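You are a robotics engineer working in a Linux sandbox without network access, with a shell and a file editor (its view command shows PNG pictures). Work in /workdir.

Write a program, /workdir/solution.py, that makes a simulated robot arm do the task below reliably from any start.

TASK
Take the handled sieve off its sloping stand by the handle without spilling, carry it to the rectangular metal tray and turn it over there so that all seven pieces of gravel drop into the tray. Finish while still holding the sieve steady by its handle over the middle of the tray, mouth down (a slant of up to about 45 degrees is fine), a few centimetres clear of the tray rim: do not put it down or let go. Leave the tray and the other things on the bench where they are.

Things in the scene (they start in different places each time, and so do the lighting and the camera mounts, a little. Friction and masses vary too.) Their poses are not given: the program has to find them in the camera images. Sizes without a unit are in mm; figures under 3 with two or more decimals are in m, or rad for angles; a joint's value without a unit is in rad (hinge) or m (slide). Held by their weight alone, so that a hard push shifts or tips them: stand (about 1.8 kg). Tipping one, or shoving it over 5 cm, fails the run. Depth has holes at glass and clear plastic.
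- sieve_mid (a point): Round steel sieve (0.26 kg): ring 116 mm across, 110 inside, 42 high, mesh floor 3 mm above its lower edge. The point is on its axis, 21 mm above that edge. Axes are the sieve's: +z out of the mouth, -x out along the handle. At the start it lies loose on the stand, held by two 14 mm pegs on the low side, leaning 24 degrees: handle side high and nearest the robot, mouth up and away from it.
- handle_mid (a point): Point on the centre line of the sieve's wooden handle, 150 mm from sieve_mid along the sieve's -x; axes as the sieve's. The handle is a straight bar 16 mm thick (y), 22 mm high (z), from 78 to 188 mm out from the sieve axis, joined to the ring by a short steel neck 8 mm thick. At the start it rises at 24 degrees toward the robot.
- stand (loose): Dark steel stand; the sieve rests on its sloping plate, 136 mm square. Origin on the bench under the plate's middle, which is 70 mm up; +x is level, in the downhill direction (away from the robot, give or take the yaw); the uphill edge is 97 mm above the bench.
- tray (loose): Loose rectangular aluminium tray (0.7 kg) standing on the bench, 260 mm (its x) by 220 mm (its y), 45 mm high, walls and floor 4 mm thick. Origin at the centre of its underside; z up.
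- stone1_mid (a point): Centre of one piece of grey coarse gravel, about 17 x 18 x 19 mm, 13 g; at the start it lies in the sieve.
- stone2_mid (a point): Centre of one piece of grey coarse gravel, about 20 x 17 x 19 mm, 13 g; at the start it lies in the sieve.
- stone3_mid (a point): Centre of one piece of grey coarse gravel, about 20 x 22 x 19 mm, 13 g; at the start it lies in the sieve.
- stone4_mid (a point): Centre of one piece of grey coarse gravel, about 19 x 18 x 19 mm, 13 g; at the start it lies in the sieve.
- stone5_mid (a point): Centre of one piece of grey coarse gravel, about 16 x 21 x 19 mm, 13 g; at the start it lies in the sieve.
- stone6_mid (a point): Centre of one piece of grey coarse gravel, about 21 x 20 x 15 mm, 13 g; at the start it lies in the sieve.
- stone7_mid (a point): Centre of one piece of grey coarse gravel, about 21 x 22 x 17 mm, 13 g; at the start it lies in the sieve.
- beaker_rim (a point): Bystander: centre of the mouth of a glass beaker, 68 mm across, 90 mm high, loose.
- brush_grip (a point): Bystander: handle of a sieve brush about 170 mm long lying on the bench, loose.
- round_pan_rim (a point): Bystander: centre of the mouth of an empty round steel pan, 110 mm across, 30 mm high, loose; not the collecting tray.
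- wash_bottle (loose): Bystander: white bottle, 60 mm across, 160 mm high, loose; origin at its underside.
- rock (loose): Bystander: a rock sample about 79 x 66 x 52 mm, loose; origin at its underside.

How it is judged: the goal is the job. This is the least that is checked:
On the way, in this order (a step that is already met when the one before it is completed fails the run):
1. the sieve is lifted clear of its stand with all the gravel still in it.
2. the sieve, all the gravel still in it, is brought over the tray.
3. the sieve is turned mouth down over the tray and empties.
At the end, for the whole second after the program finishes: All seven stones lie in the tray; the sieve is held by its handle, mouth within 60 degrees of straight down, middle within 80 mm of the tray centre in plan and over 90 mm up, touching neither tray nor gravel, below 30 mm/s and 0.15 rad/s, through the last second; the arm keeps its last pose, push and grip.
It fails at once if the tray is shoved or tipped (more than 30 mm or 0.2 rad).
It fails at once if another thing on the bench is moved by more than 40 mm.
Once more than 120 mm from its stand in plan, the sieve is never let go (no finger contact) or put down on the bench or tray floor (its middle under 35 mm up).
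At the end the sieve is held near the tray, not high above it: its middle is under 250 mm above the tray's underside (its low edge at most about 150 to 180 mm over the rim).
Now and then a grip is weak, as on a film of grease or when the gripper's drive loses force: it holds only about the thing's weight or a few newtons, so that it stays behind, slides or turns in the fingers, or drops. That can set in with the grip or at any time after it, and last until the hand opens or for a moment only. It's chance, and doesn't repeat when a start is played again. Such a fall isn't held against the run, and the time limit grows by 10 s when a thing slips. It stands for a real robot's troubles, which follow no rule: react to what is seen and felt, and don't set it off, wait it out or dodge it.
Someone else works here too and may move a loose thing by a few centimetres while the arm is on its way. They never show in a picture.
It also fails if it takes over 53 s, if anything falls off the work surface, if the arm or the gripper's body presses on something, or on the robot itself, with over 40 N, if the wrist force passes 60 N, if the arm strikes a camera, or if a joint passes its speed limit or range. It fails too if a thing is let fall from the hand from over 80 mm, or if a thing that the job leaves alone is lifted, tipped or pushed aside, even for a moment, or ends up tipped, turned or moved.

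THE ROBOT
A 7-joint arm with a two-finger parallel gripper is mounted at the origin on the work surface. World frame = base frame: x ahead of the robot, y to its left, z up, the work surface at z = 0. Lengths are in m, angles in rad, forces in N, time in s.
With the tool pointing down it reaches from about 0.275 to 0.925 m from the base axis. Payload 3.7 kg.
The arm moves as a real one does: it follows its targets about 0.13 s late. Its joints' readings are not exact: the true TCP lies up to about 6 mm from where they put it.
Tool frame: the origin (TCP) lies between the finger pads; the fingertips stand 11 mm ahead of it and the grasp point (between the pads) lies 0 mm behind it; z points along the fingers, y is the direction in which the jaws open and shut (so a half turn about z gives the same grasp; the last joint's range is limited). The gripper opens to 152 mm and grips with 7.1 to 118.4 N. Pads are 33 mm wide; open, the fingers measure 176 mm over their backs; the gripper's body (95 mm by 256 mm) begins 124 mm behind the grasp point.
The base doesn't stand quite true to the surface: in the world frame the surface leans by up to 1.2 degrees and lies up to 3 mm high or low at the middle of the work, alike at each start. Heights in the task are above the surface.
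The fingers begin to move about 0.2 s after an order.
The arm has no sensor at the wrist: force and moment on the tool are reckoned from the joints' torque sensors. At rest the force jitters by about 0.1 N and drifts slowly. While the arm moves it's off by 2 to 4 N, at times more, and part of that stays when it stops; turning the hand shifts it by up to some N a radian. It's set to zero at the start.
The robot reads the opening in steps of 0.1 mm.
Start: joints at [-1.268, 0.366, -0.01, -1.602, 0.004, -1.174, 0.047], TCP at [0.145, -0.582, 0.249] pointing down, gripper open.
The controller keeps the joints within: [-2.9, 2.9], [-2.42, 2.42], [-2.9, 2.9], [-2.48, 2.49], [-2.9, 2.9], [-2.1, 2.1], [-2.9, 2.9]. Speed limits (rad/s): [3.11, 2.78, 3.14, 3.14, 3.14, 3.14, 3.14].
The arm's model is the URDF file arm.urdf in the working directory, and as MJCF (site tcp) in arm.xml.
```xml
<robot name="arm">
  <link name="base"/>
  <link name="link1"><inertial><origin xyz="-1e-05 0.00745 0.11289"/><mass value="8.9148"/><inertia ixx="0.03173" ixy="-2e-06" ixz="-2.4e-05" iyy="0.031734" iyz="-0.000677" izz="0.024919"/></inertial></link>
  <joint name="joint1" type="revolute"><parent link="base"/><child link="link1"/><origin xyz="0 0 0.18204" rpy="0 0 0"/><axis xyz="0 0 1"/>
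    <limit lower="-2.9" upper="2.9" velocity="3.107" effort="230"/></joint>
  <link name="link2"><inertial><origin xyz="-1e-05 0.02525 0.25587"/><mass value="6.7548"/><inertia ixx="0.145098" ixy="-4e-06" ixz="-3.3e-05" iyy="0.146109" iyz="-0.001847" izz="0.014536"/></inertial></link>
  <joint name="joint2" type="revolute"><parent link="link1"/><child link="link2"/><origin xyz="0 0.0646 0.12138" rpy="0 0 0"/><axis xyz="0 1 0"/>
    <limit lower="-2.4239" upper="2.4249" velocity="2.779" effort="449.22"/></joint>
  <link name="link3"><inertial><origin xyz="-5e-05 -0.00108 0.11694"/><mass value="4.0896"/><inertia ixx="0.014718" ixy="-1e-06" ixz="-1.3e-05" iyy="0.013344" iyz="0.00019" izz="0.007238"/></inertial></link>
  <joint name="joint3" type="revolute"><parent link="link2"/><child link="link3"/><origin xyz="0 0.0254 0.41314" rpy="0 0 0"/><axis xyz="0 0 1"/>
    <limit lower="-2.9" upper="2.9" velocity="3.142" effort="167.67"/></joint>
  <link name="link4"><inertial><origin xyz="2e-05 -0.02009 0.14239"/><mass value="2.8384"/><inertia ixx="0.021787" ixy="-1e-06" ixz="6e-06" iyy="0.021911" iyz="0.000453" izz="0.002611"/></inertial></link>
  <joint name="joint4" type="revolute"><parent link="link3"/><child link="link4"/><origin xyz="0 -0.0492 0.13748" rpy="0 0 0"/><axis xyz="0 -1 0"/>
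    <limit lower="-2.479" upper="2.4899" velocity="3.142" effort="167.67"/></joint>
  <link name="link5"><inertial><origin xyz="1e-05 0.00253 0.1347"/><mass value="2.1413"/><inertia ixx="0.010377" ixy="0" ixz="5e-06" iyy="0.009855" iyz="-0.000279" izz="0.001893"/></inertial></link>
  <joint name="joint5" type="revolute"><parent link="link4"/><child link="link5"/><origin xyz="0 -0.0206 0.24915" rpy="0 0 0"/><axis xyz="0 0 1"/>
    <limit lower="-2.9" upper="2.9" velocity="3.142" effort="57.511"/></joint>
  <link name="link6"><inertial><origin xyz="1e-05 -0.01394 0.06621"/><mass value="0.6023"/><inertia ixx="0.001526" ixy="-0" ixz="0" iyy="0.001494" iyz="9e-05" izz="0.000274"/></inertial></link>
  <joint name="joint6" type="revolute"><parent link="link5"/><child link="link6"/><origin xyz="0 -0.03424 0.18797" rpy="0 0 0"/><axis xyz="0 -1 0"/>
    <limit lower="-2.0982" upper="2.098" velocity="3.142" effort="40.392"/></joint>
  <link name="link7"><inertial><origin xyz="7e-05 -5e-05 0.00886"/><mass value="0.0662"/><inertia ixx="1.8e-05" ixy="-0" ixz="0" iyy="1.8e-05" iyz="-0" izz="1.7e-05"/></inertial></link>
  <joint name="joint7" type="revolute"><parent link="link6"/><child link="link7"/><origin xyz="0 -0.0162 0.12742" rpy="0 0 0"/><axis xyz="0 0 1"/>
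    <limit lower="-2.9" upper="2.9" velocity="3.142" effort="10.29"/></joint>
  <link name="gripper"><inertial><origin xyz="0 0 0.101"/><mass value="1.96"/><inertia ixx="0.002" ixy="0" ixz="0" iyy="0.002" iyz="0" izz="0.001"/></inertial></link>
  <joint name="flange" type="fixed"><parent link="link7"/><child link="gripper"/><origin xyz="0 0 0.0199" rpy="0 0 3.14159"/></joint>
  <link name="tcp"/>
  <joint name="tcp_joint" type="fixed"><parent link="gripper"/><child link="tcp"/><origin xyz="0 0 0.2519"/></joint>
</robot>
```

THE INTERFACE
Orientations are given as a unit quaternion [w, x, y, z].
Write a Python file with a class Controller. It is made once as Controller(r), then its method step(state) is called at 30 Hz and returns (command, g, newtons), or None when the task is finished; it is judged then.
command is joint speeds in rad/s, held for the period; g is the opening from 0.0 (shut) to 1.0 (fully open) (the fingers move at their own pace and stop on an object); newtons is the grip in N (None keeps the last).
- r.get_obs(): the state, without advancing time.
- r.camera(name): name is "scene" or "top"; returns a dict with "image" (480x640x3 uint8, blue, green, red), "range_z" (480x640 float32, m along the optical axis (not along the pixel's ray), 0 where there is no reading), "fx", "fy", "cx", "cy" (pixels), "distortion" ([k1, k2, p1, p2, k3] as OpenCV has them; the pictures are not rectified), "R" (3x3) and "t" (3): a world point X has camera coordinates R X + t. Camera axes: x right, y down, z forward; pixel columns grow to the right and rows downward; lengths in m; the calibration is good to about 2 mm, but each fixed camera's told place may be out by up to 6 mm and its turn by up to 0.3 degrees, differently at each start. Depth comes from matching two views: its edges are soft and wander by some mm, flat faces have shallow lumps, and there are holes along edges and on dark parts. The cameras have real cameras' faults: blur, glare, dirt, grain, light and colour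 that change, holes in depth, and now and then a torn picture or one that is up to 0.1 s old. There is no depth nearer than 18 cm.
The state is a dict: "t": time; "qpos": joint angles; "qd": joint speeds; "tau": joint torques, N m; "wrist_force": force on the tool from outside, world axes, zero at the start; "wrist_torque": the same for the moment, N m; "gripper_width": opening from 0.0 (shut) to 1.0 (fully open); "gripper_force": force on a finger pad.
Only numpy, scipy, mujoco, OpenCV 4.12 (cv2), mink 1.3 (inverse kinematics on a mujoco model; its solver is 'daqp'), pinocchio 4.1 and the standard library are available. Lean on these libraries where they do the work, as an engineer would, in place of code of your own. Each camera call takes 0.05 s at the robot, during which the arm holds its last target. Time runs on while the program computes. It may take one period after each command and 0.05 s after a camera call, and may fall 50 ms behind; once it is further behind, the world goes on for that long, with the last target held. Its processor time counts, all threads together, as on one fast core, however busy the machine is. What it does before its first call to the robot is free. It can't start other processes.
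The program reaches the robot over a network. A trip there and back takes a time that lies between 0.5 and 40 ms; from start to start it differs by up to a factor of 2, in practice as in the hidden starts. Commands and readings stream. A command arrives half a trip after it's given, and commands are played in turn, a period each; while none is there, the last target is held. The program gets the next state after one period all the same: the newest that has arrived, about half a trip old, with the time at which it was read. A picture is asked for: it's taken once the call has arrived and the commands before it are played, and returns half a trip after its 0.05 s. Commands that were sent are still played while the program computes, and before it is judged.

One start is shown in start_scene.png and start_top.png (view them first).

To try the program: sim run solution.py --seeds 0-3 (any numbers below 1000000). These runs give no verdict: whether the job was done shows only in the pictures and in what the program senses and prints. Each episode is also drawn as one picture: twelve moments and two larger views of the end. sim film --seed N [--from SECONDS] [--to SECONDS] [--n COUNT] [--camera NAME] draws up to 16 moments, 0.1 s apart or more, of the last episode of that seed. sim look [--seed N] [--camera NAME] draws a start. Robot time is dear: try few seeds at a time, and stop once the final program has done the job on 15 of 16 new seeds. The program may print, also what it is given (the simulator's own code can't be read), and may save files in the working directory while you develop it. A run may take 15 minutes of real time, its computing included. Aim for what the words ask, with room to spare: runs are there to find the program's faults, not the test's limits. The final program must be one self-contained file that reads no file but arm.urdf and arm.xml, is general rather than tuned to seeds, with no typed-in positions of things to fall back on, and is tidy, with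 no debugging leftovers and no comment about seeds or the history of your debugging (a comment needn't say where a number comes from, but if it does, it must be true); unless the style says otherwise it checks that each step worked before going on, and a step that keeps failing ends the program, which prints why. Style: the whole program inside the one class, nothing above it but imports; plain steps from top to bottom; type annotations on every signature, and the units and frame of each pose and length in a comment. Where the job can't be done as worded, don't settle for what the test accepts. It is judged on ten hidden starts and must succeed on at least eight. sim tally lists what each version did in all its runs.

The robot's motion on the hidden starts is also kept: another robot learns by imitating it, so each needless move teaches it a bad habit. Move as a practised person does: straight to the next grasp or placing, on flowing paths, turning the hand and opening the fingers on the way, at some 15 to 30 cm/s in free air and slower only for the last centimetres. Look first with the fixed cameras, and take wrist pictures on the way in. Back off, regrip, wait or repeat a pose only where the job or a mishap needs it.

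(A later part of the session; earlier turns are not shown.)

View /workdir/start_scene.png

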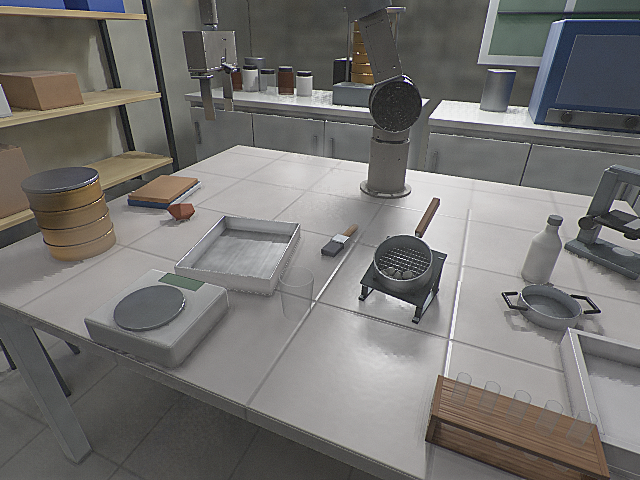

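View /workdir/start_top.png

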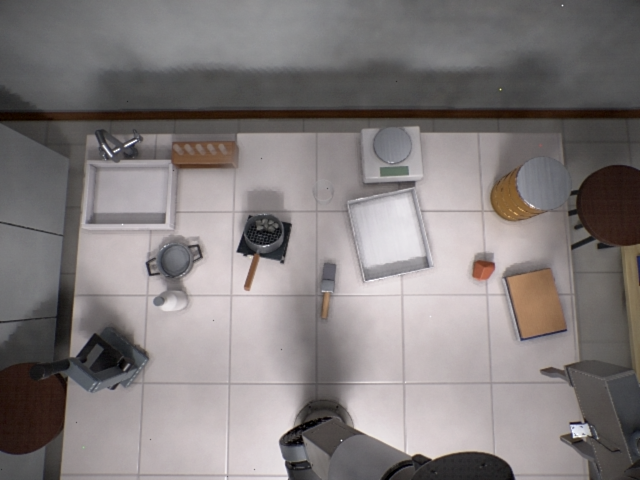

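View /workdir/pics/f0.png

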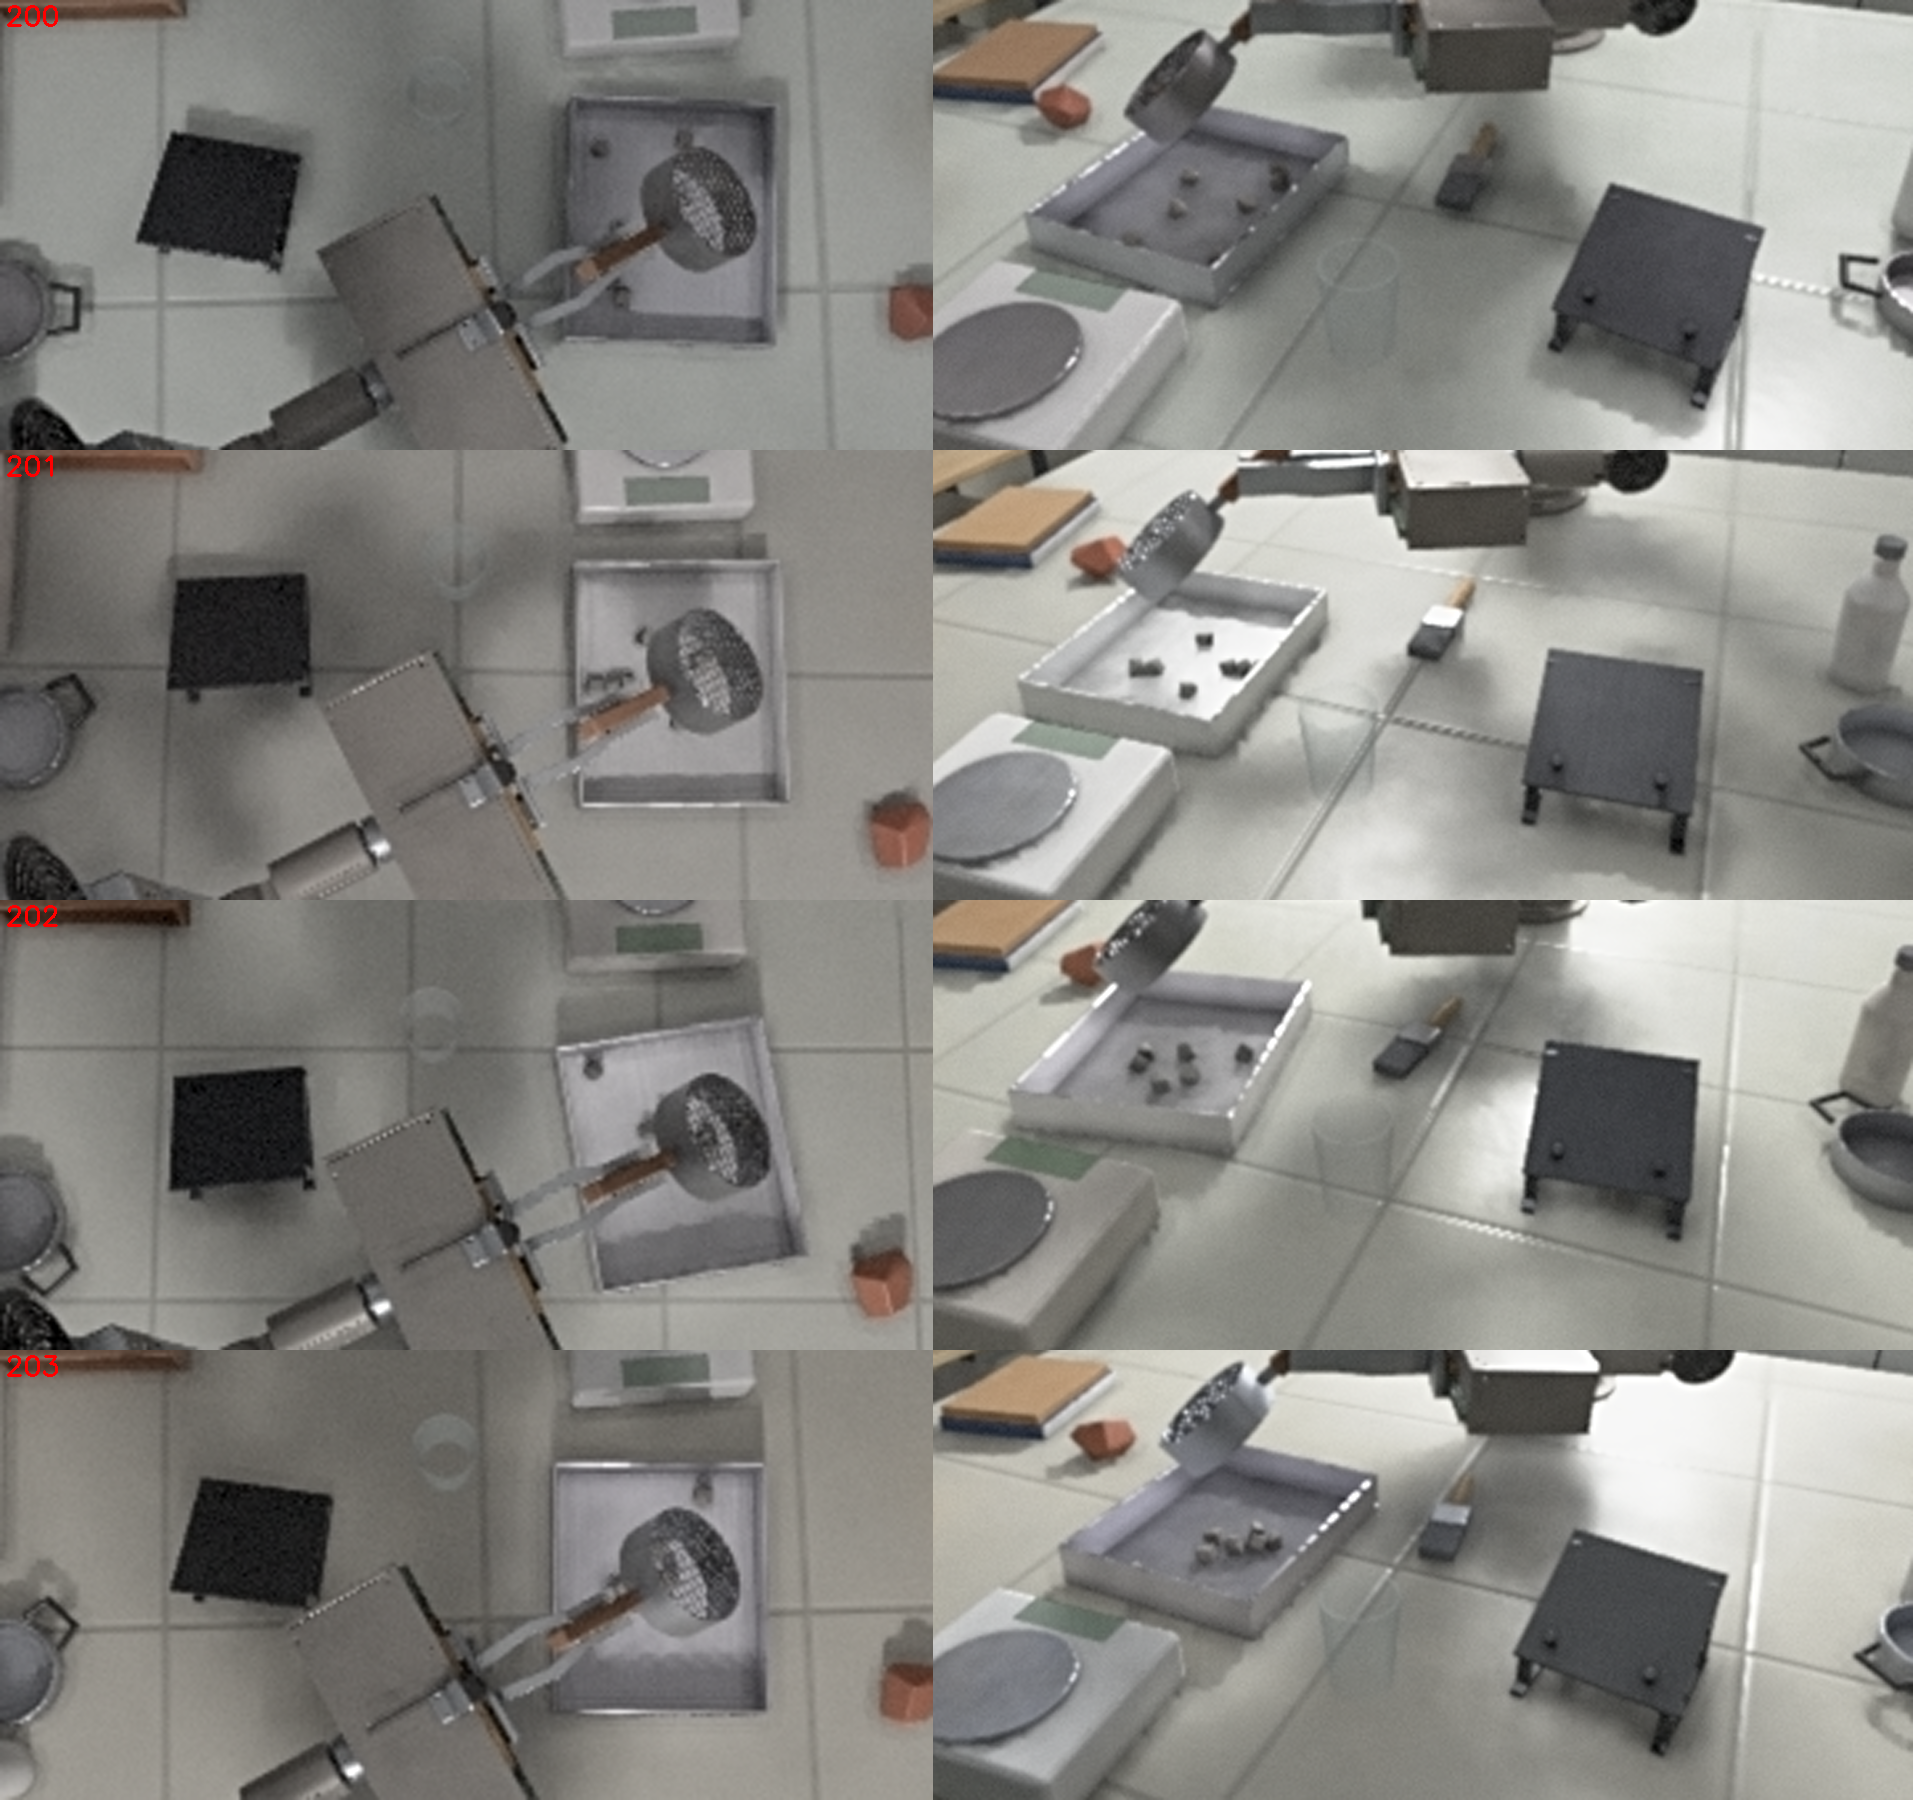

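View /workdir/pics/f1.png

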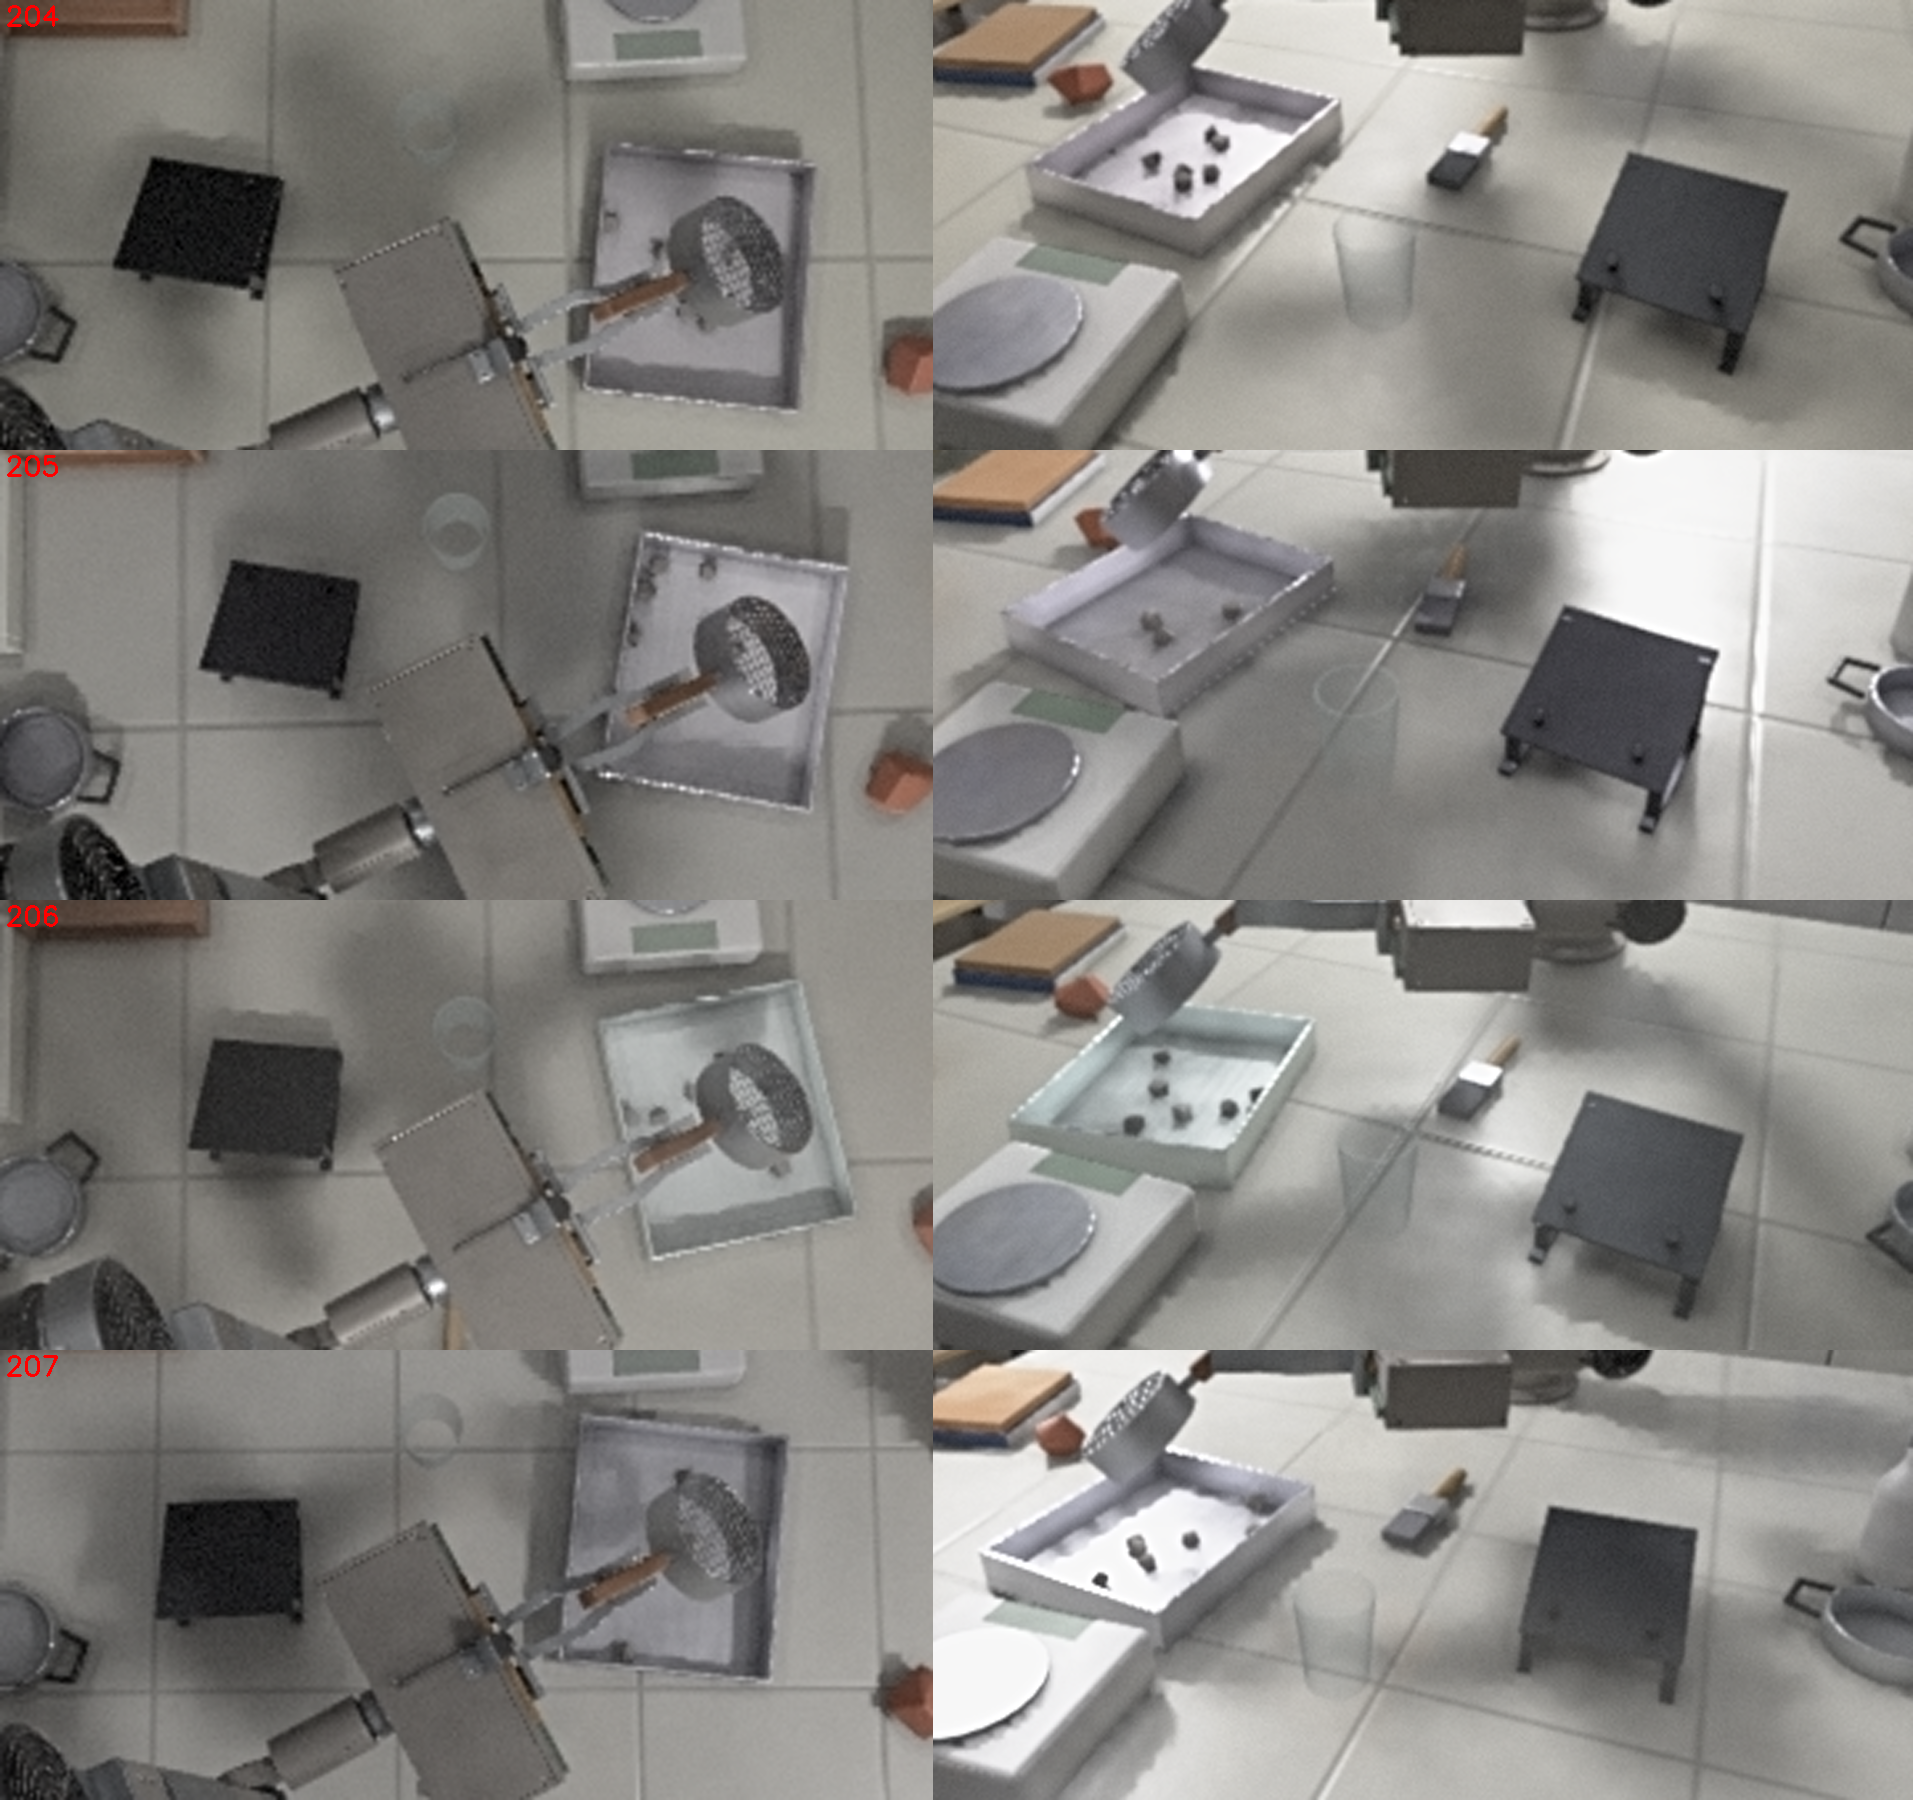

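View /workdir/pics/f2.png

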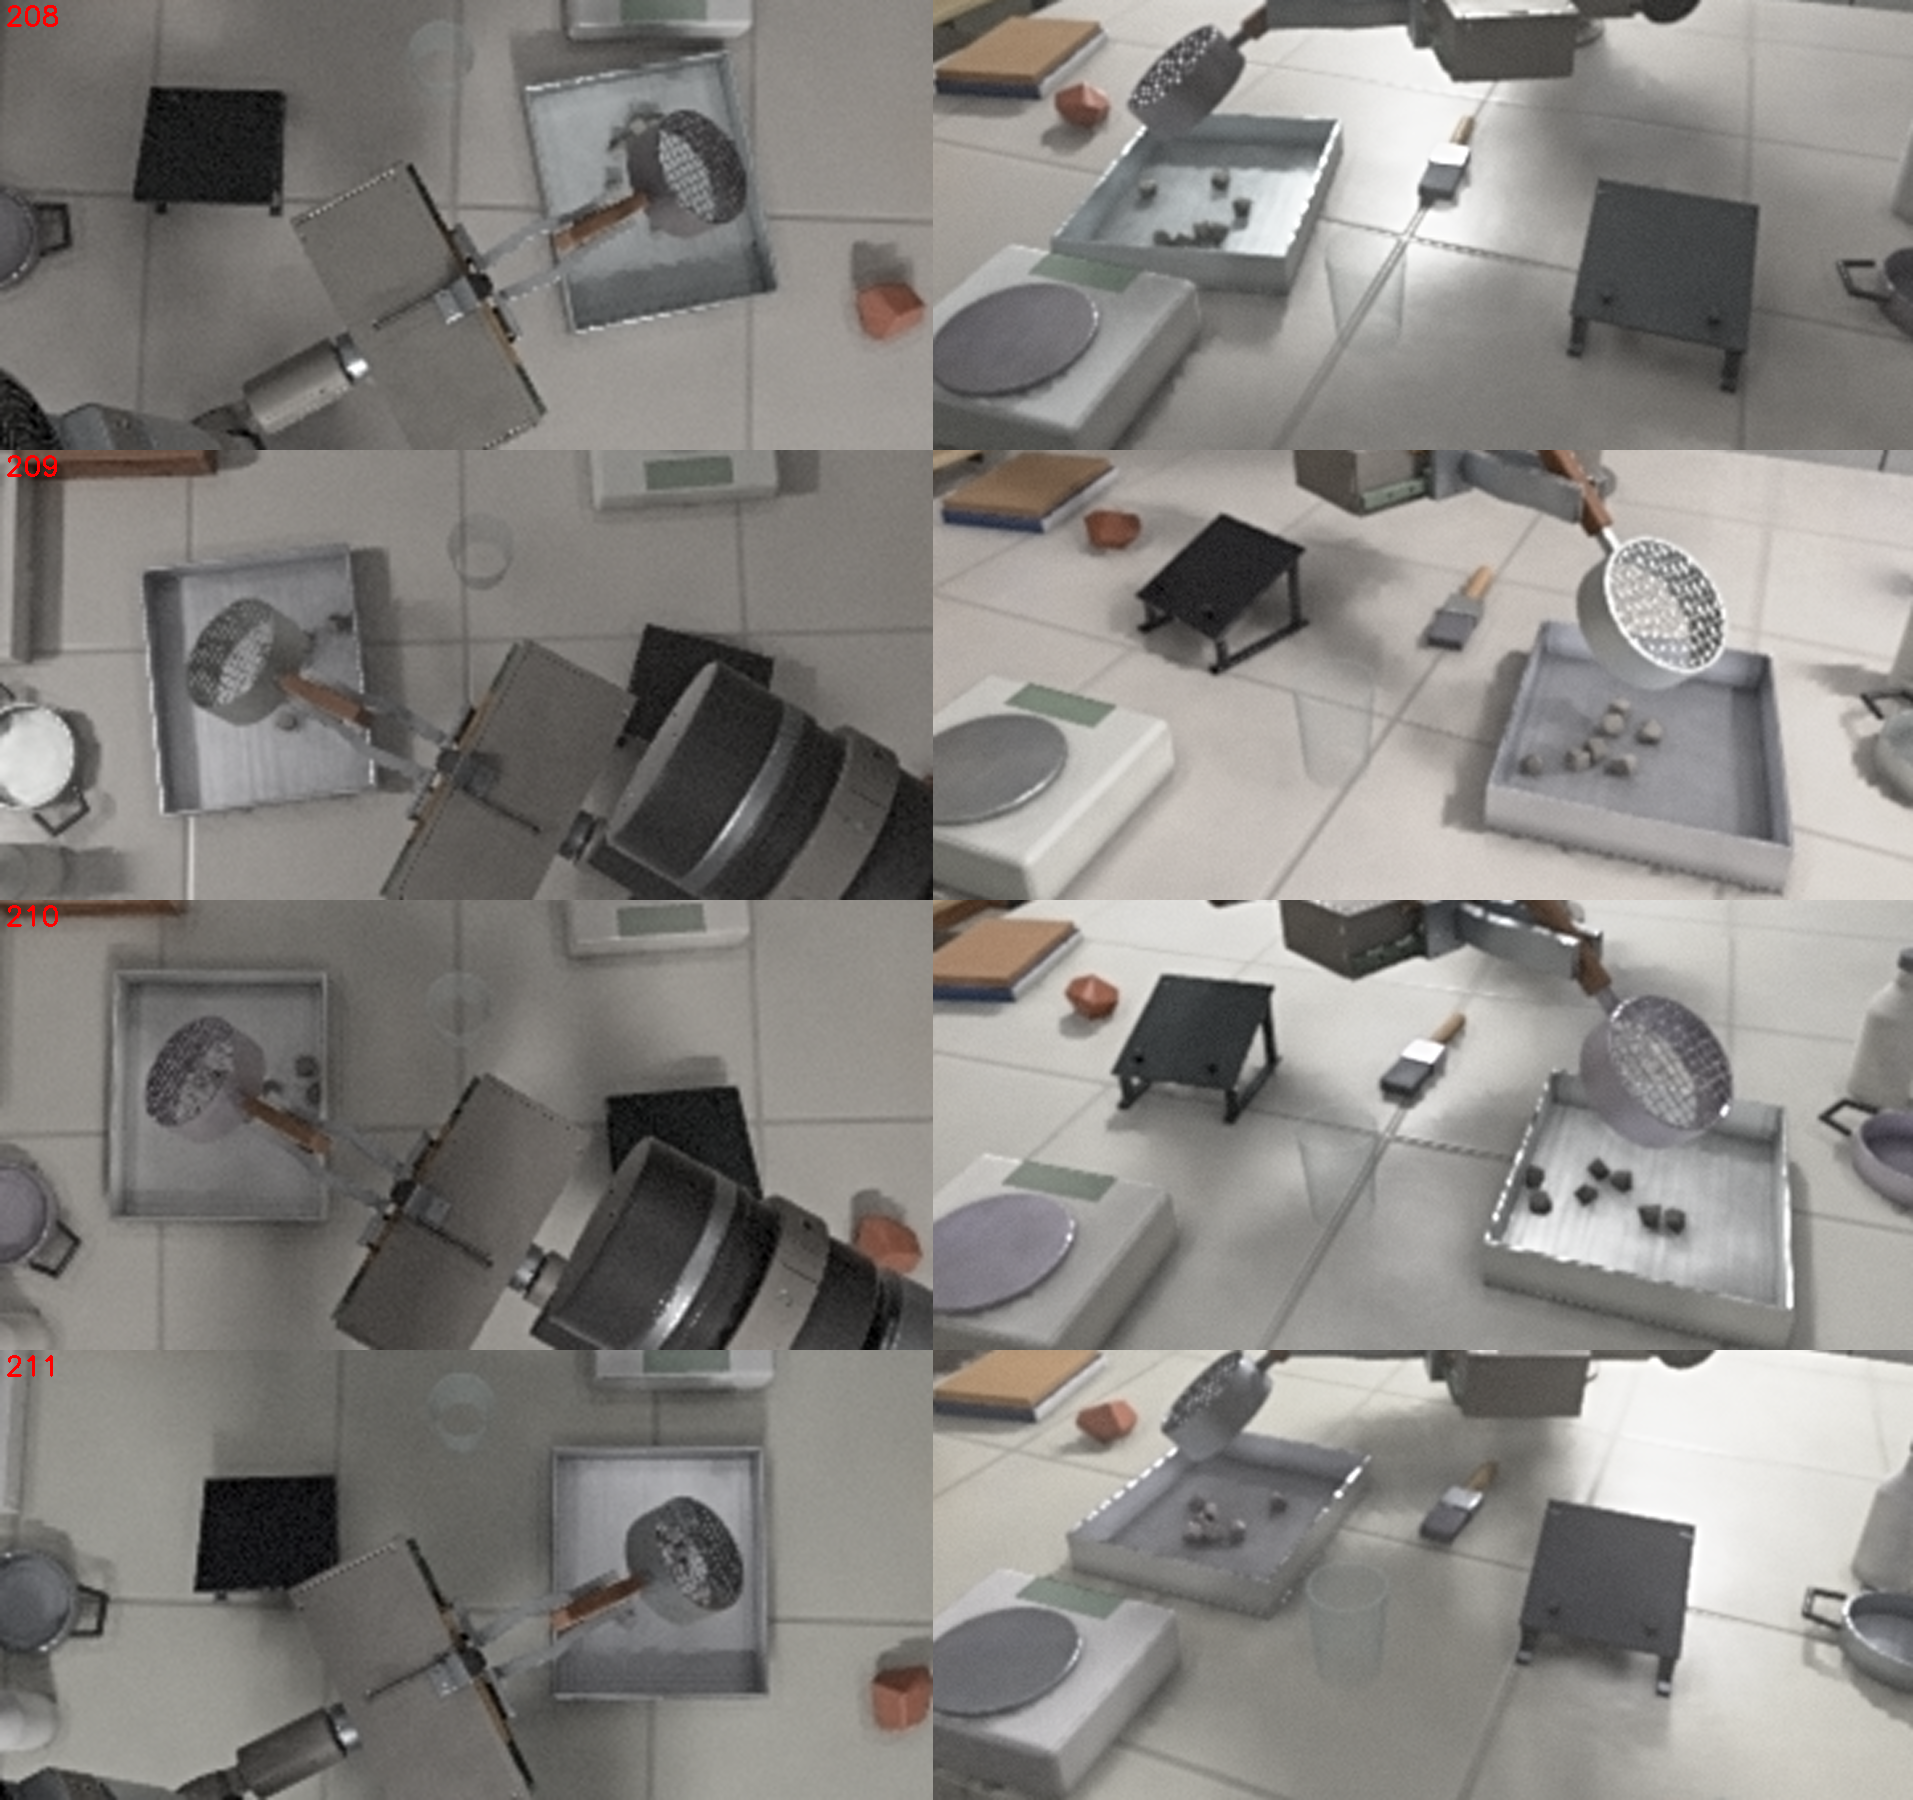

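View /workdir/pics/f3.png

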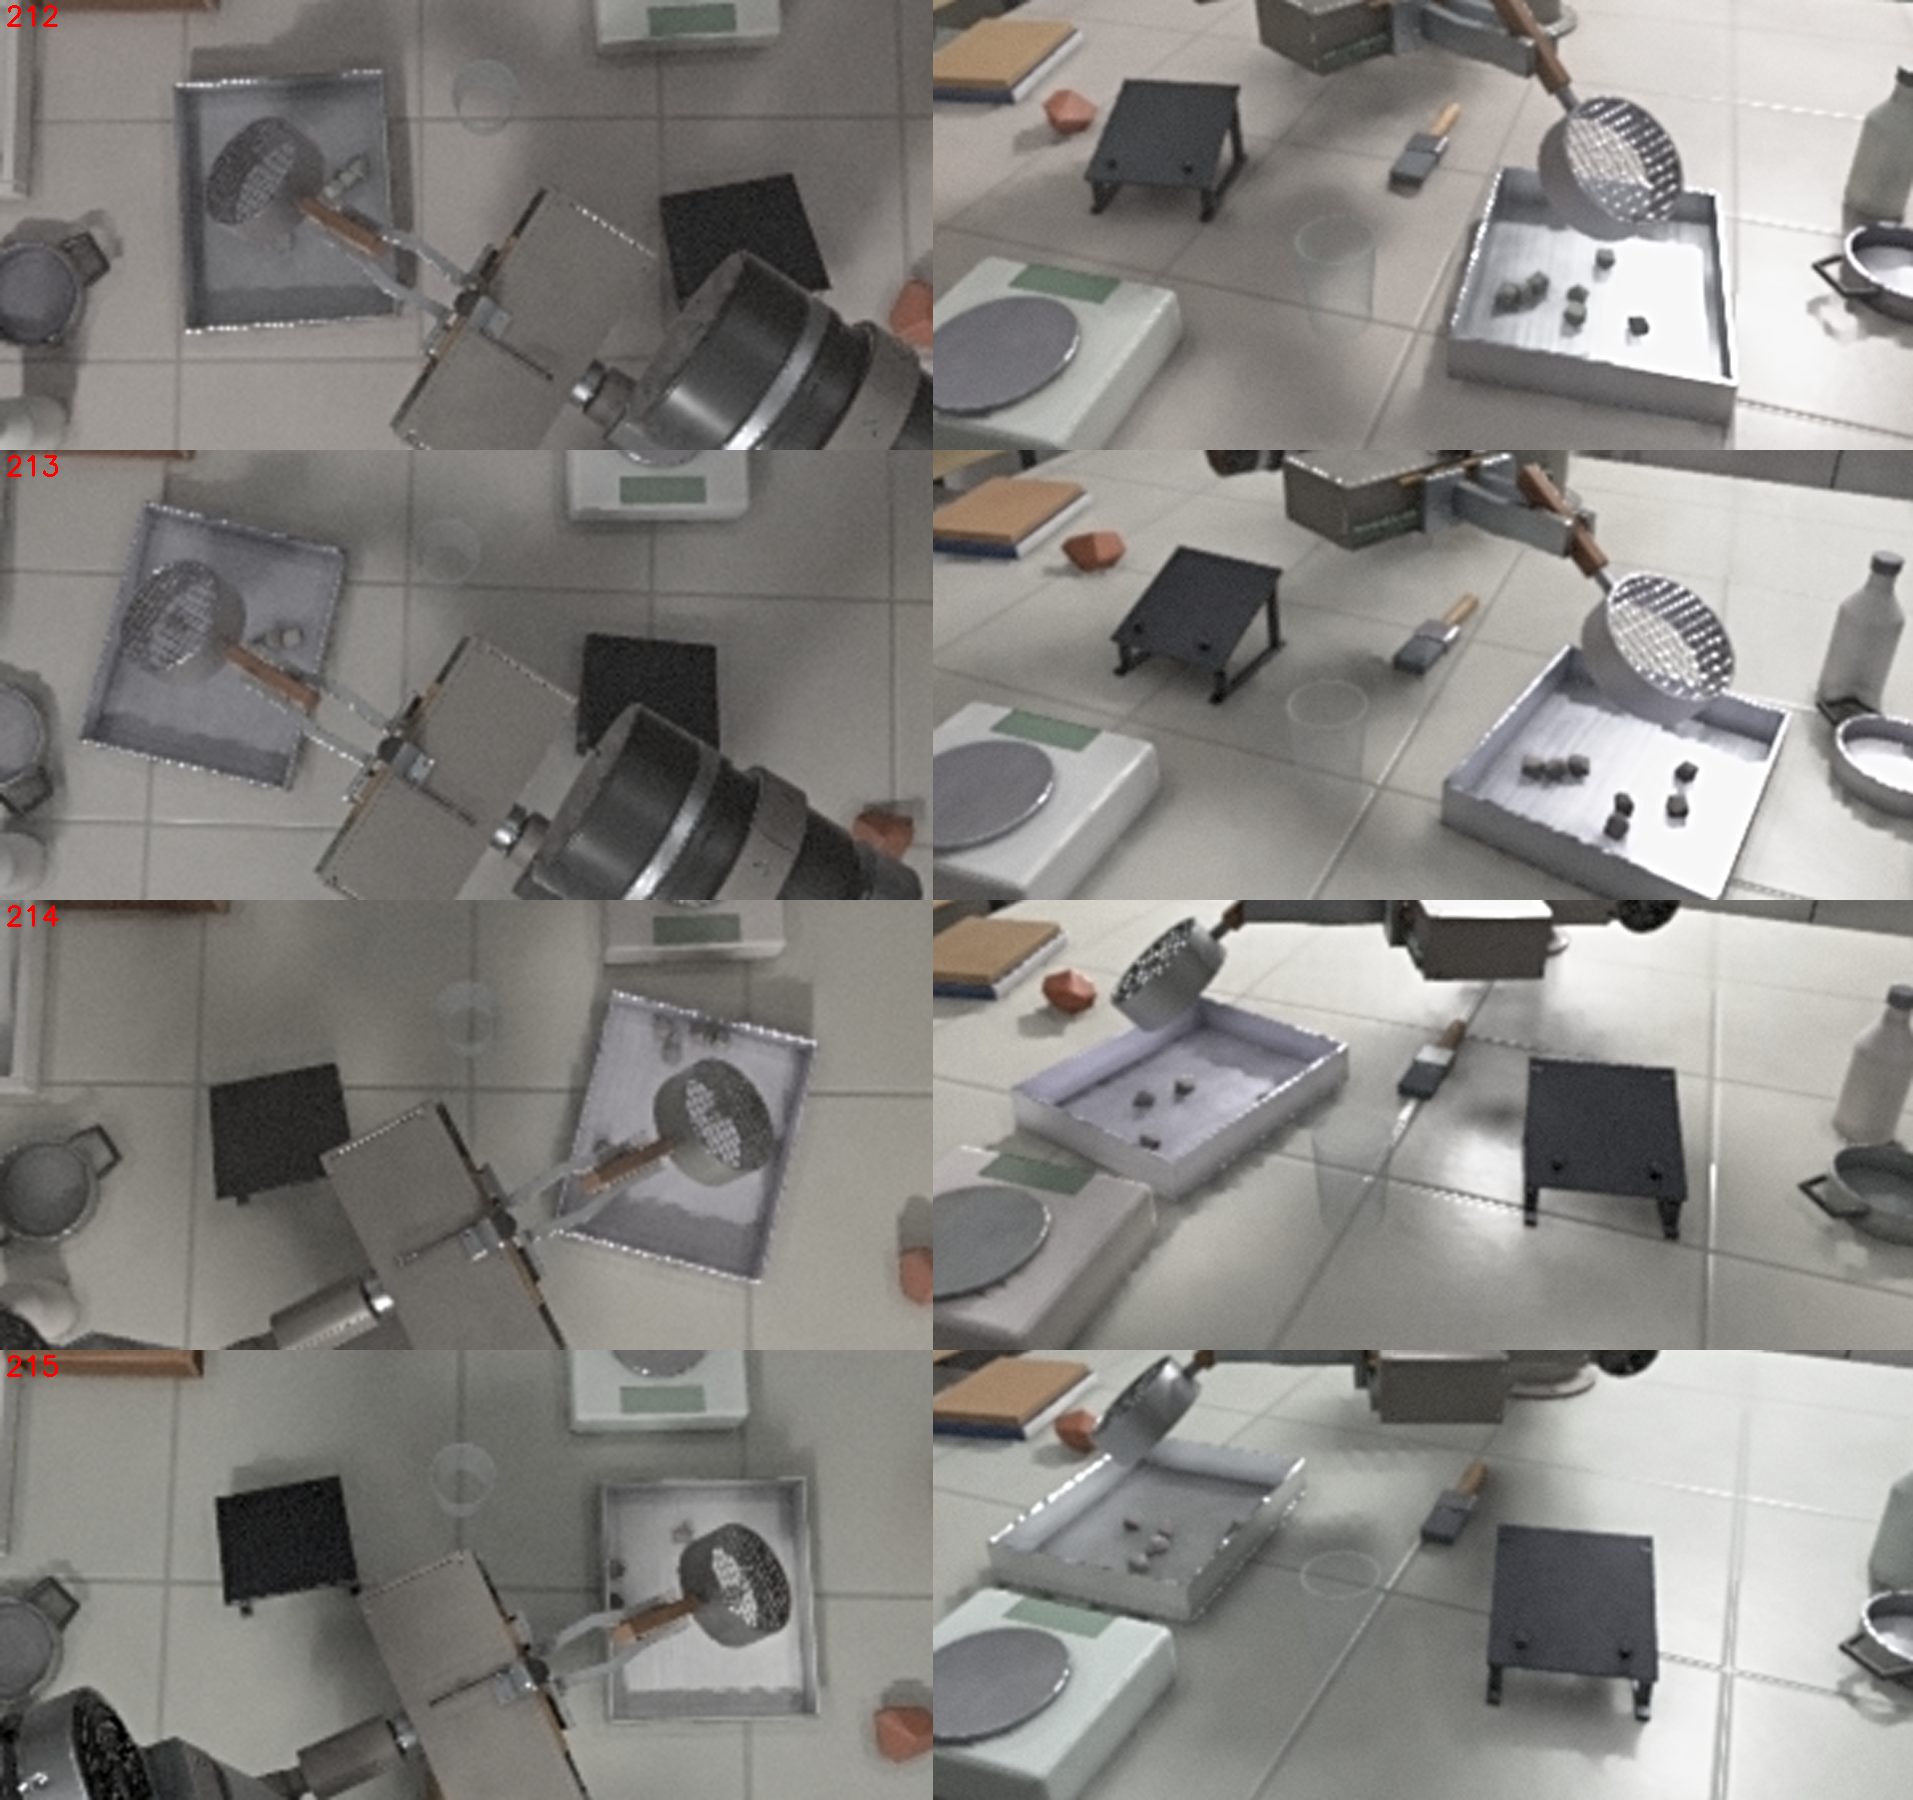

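```bash
cd /workdir; python3 - <<'E'
import cv2,numpy as np,glob,ast
ims=[cv2.resize(cv2.imread(glob.glob(f'pics/film_*_{s}.png')[0])[770:],None,fx=1.4,fy=1.4,interpolation=cv2.INTER_CUBIC) for s in (200,207,214,215)]
cv2.imwrite('pics/w.png',np.vstack(ims))
t=ast.parse(open('solution.py').read());print([type(n).__name__ for n in t.body])
print([f.name for f in ast.walk(t) if isinstance(f,ast.FunctionDef) and (f.returns is None or any(a.annotation is None and a.arg!='self' for a in f.args.args))])
E
grep -n -i -E 'seed|dbg|debug|open\(' solution.py; md5sum solution.py; sim tally | tail -8; rm -rf data __pycache__
```

View /workdir/pics/w.png

```text
['ImportFrom', 'ImportFrom', 'Import', 'Import', 'Import', 'Import', 'ImportFrom', 'ImportFrom', 'ClassDef']
[]
442a3b6846f32009f22113f238c7e188  solution.py
version 10, dev/inj_27.py: 1 runs, on seeds 27; peak wrist force 6 N, highest fall 61 mm, largest shift of a thing to be left alone 0 mm
version 11, dev/inj_28.py: 1 runs, on seeds 28; peak wrist force 7 N, highest fall 43 mm, largest shift of a thing to be left alone 0 mm
version 12, dev/inj_29.py: 1 runs, on seeds 29; peak wrist force 15 N, highest fall 71 mm, largest shift of a thing to be left alone 23 mm
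version 13, dev/mv.py: 1 runs, on seeds 30; peak wrist force 22 N, highest fall 52 mm, largest shift of a thing to be left alone 0 mm
version 14, dev/inj_31.py: 1 runs, on seeds 31; peak wrist force 11 N, highest fall 50 mm, largest shift of a thing to be left alone 0 mm
version 15, dev/inj_32.py: 1 runs, on seeds 32; peak wrist force 16 N, highest fall 61 mm, largest shift of a thing to be left alone 0 mm
version 16, solution.py: 8 runs, on seeds 100-107; peak wrist force 14 N, highest fall 61 mm, largest shift of a thing to be left alone 0 mm
version 17, solution.py as it stands: 16 runs, on seeds 200-215; peak wrist force 17 N, highest fall 68 mm, largest shift of a thing to be left alone 0 mm
```

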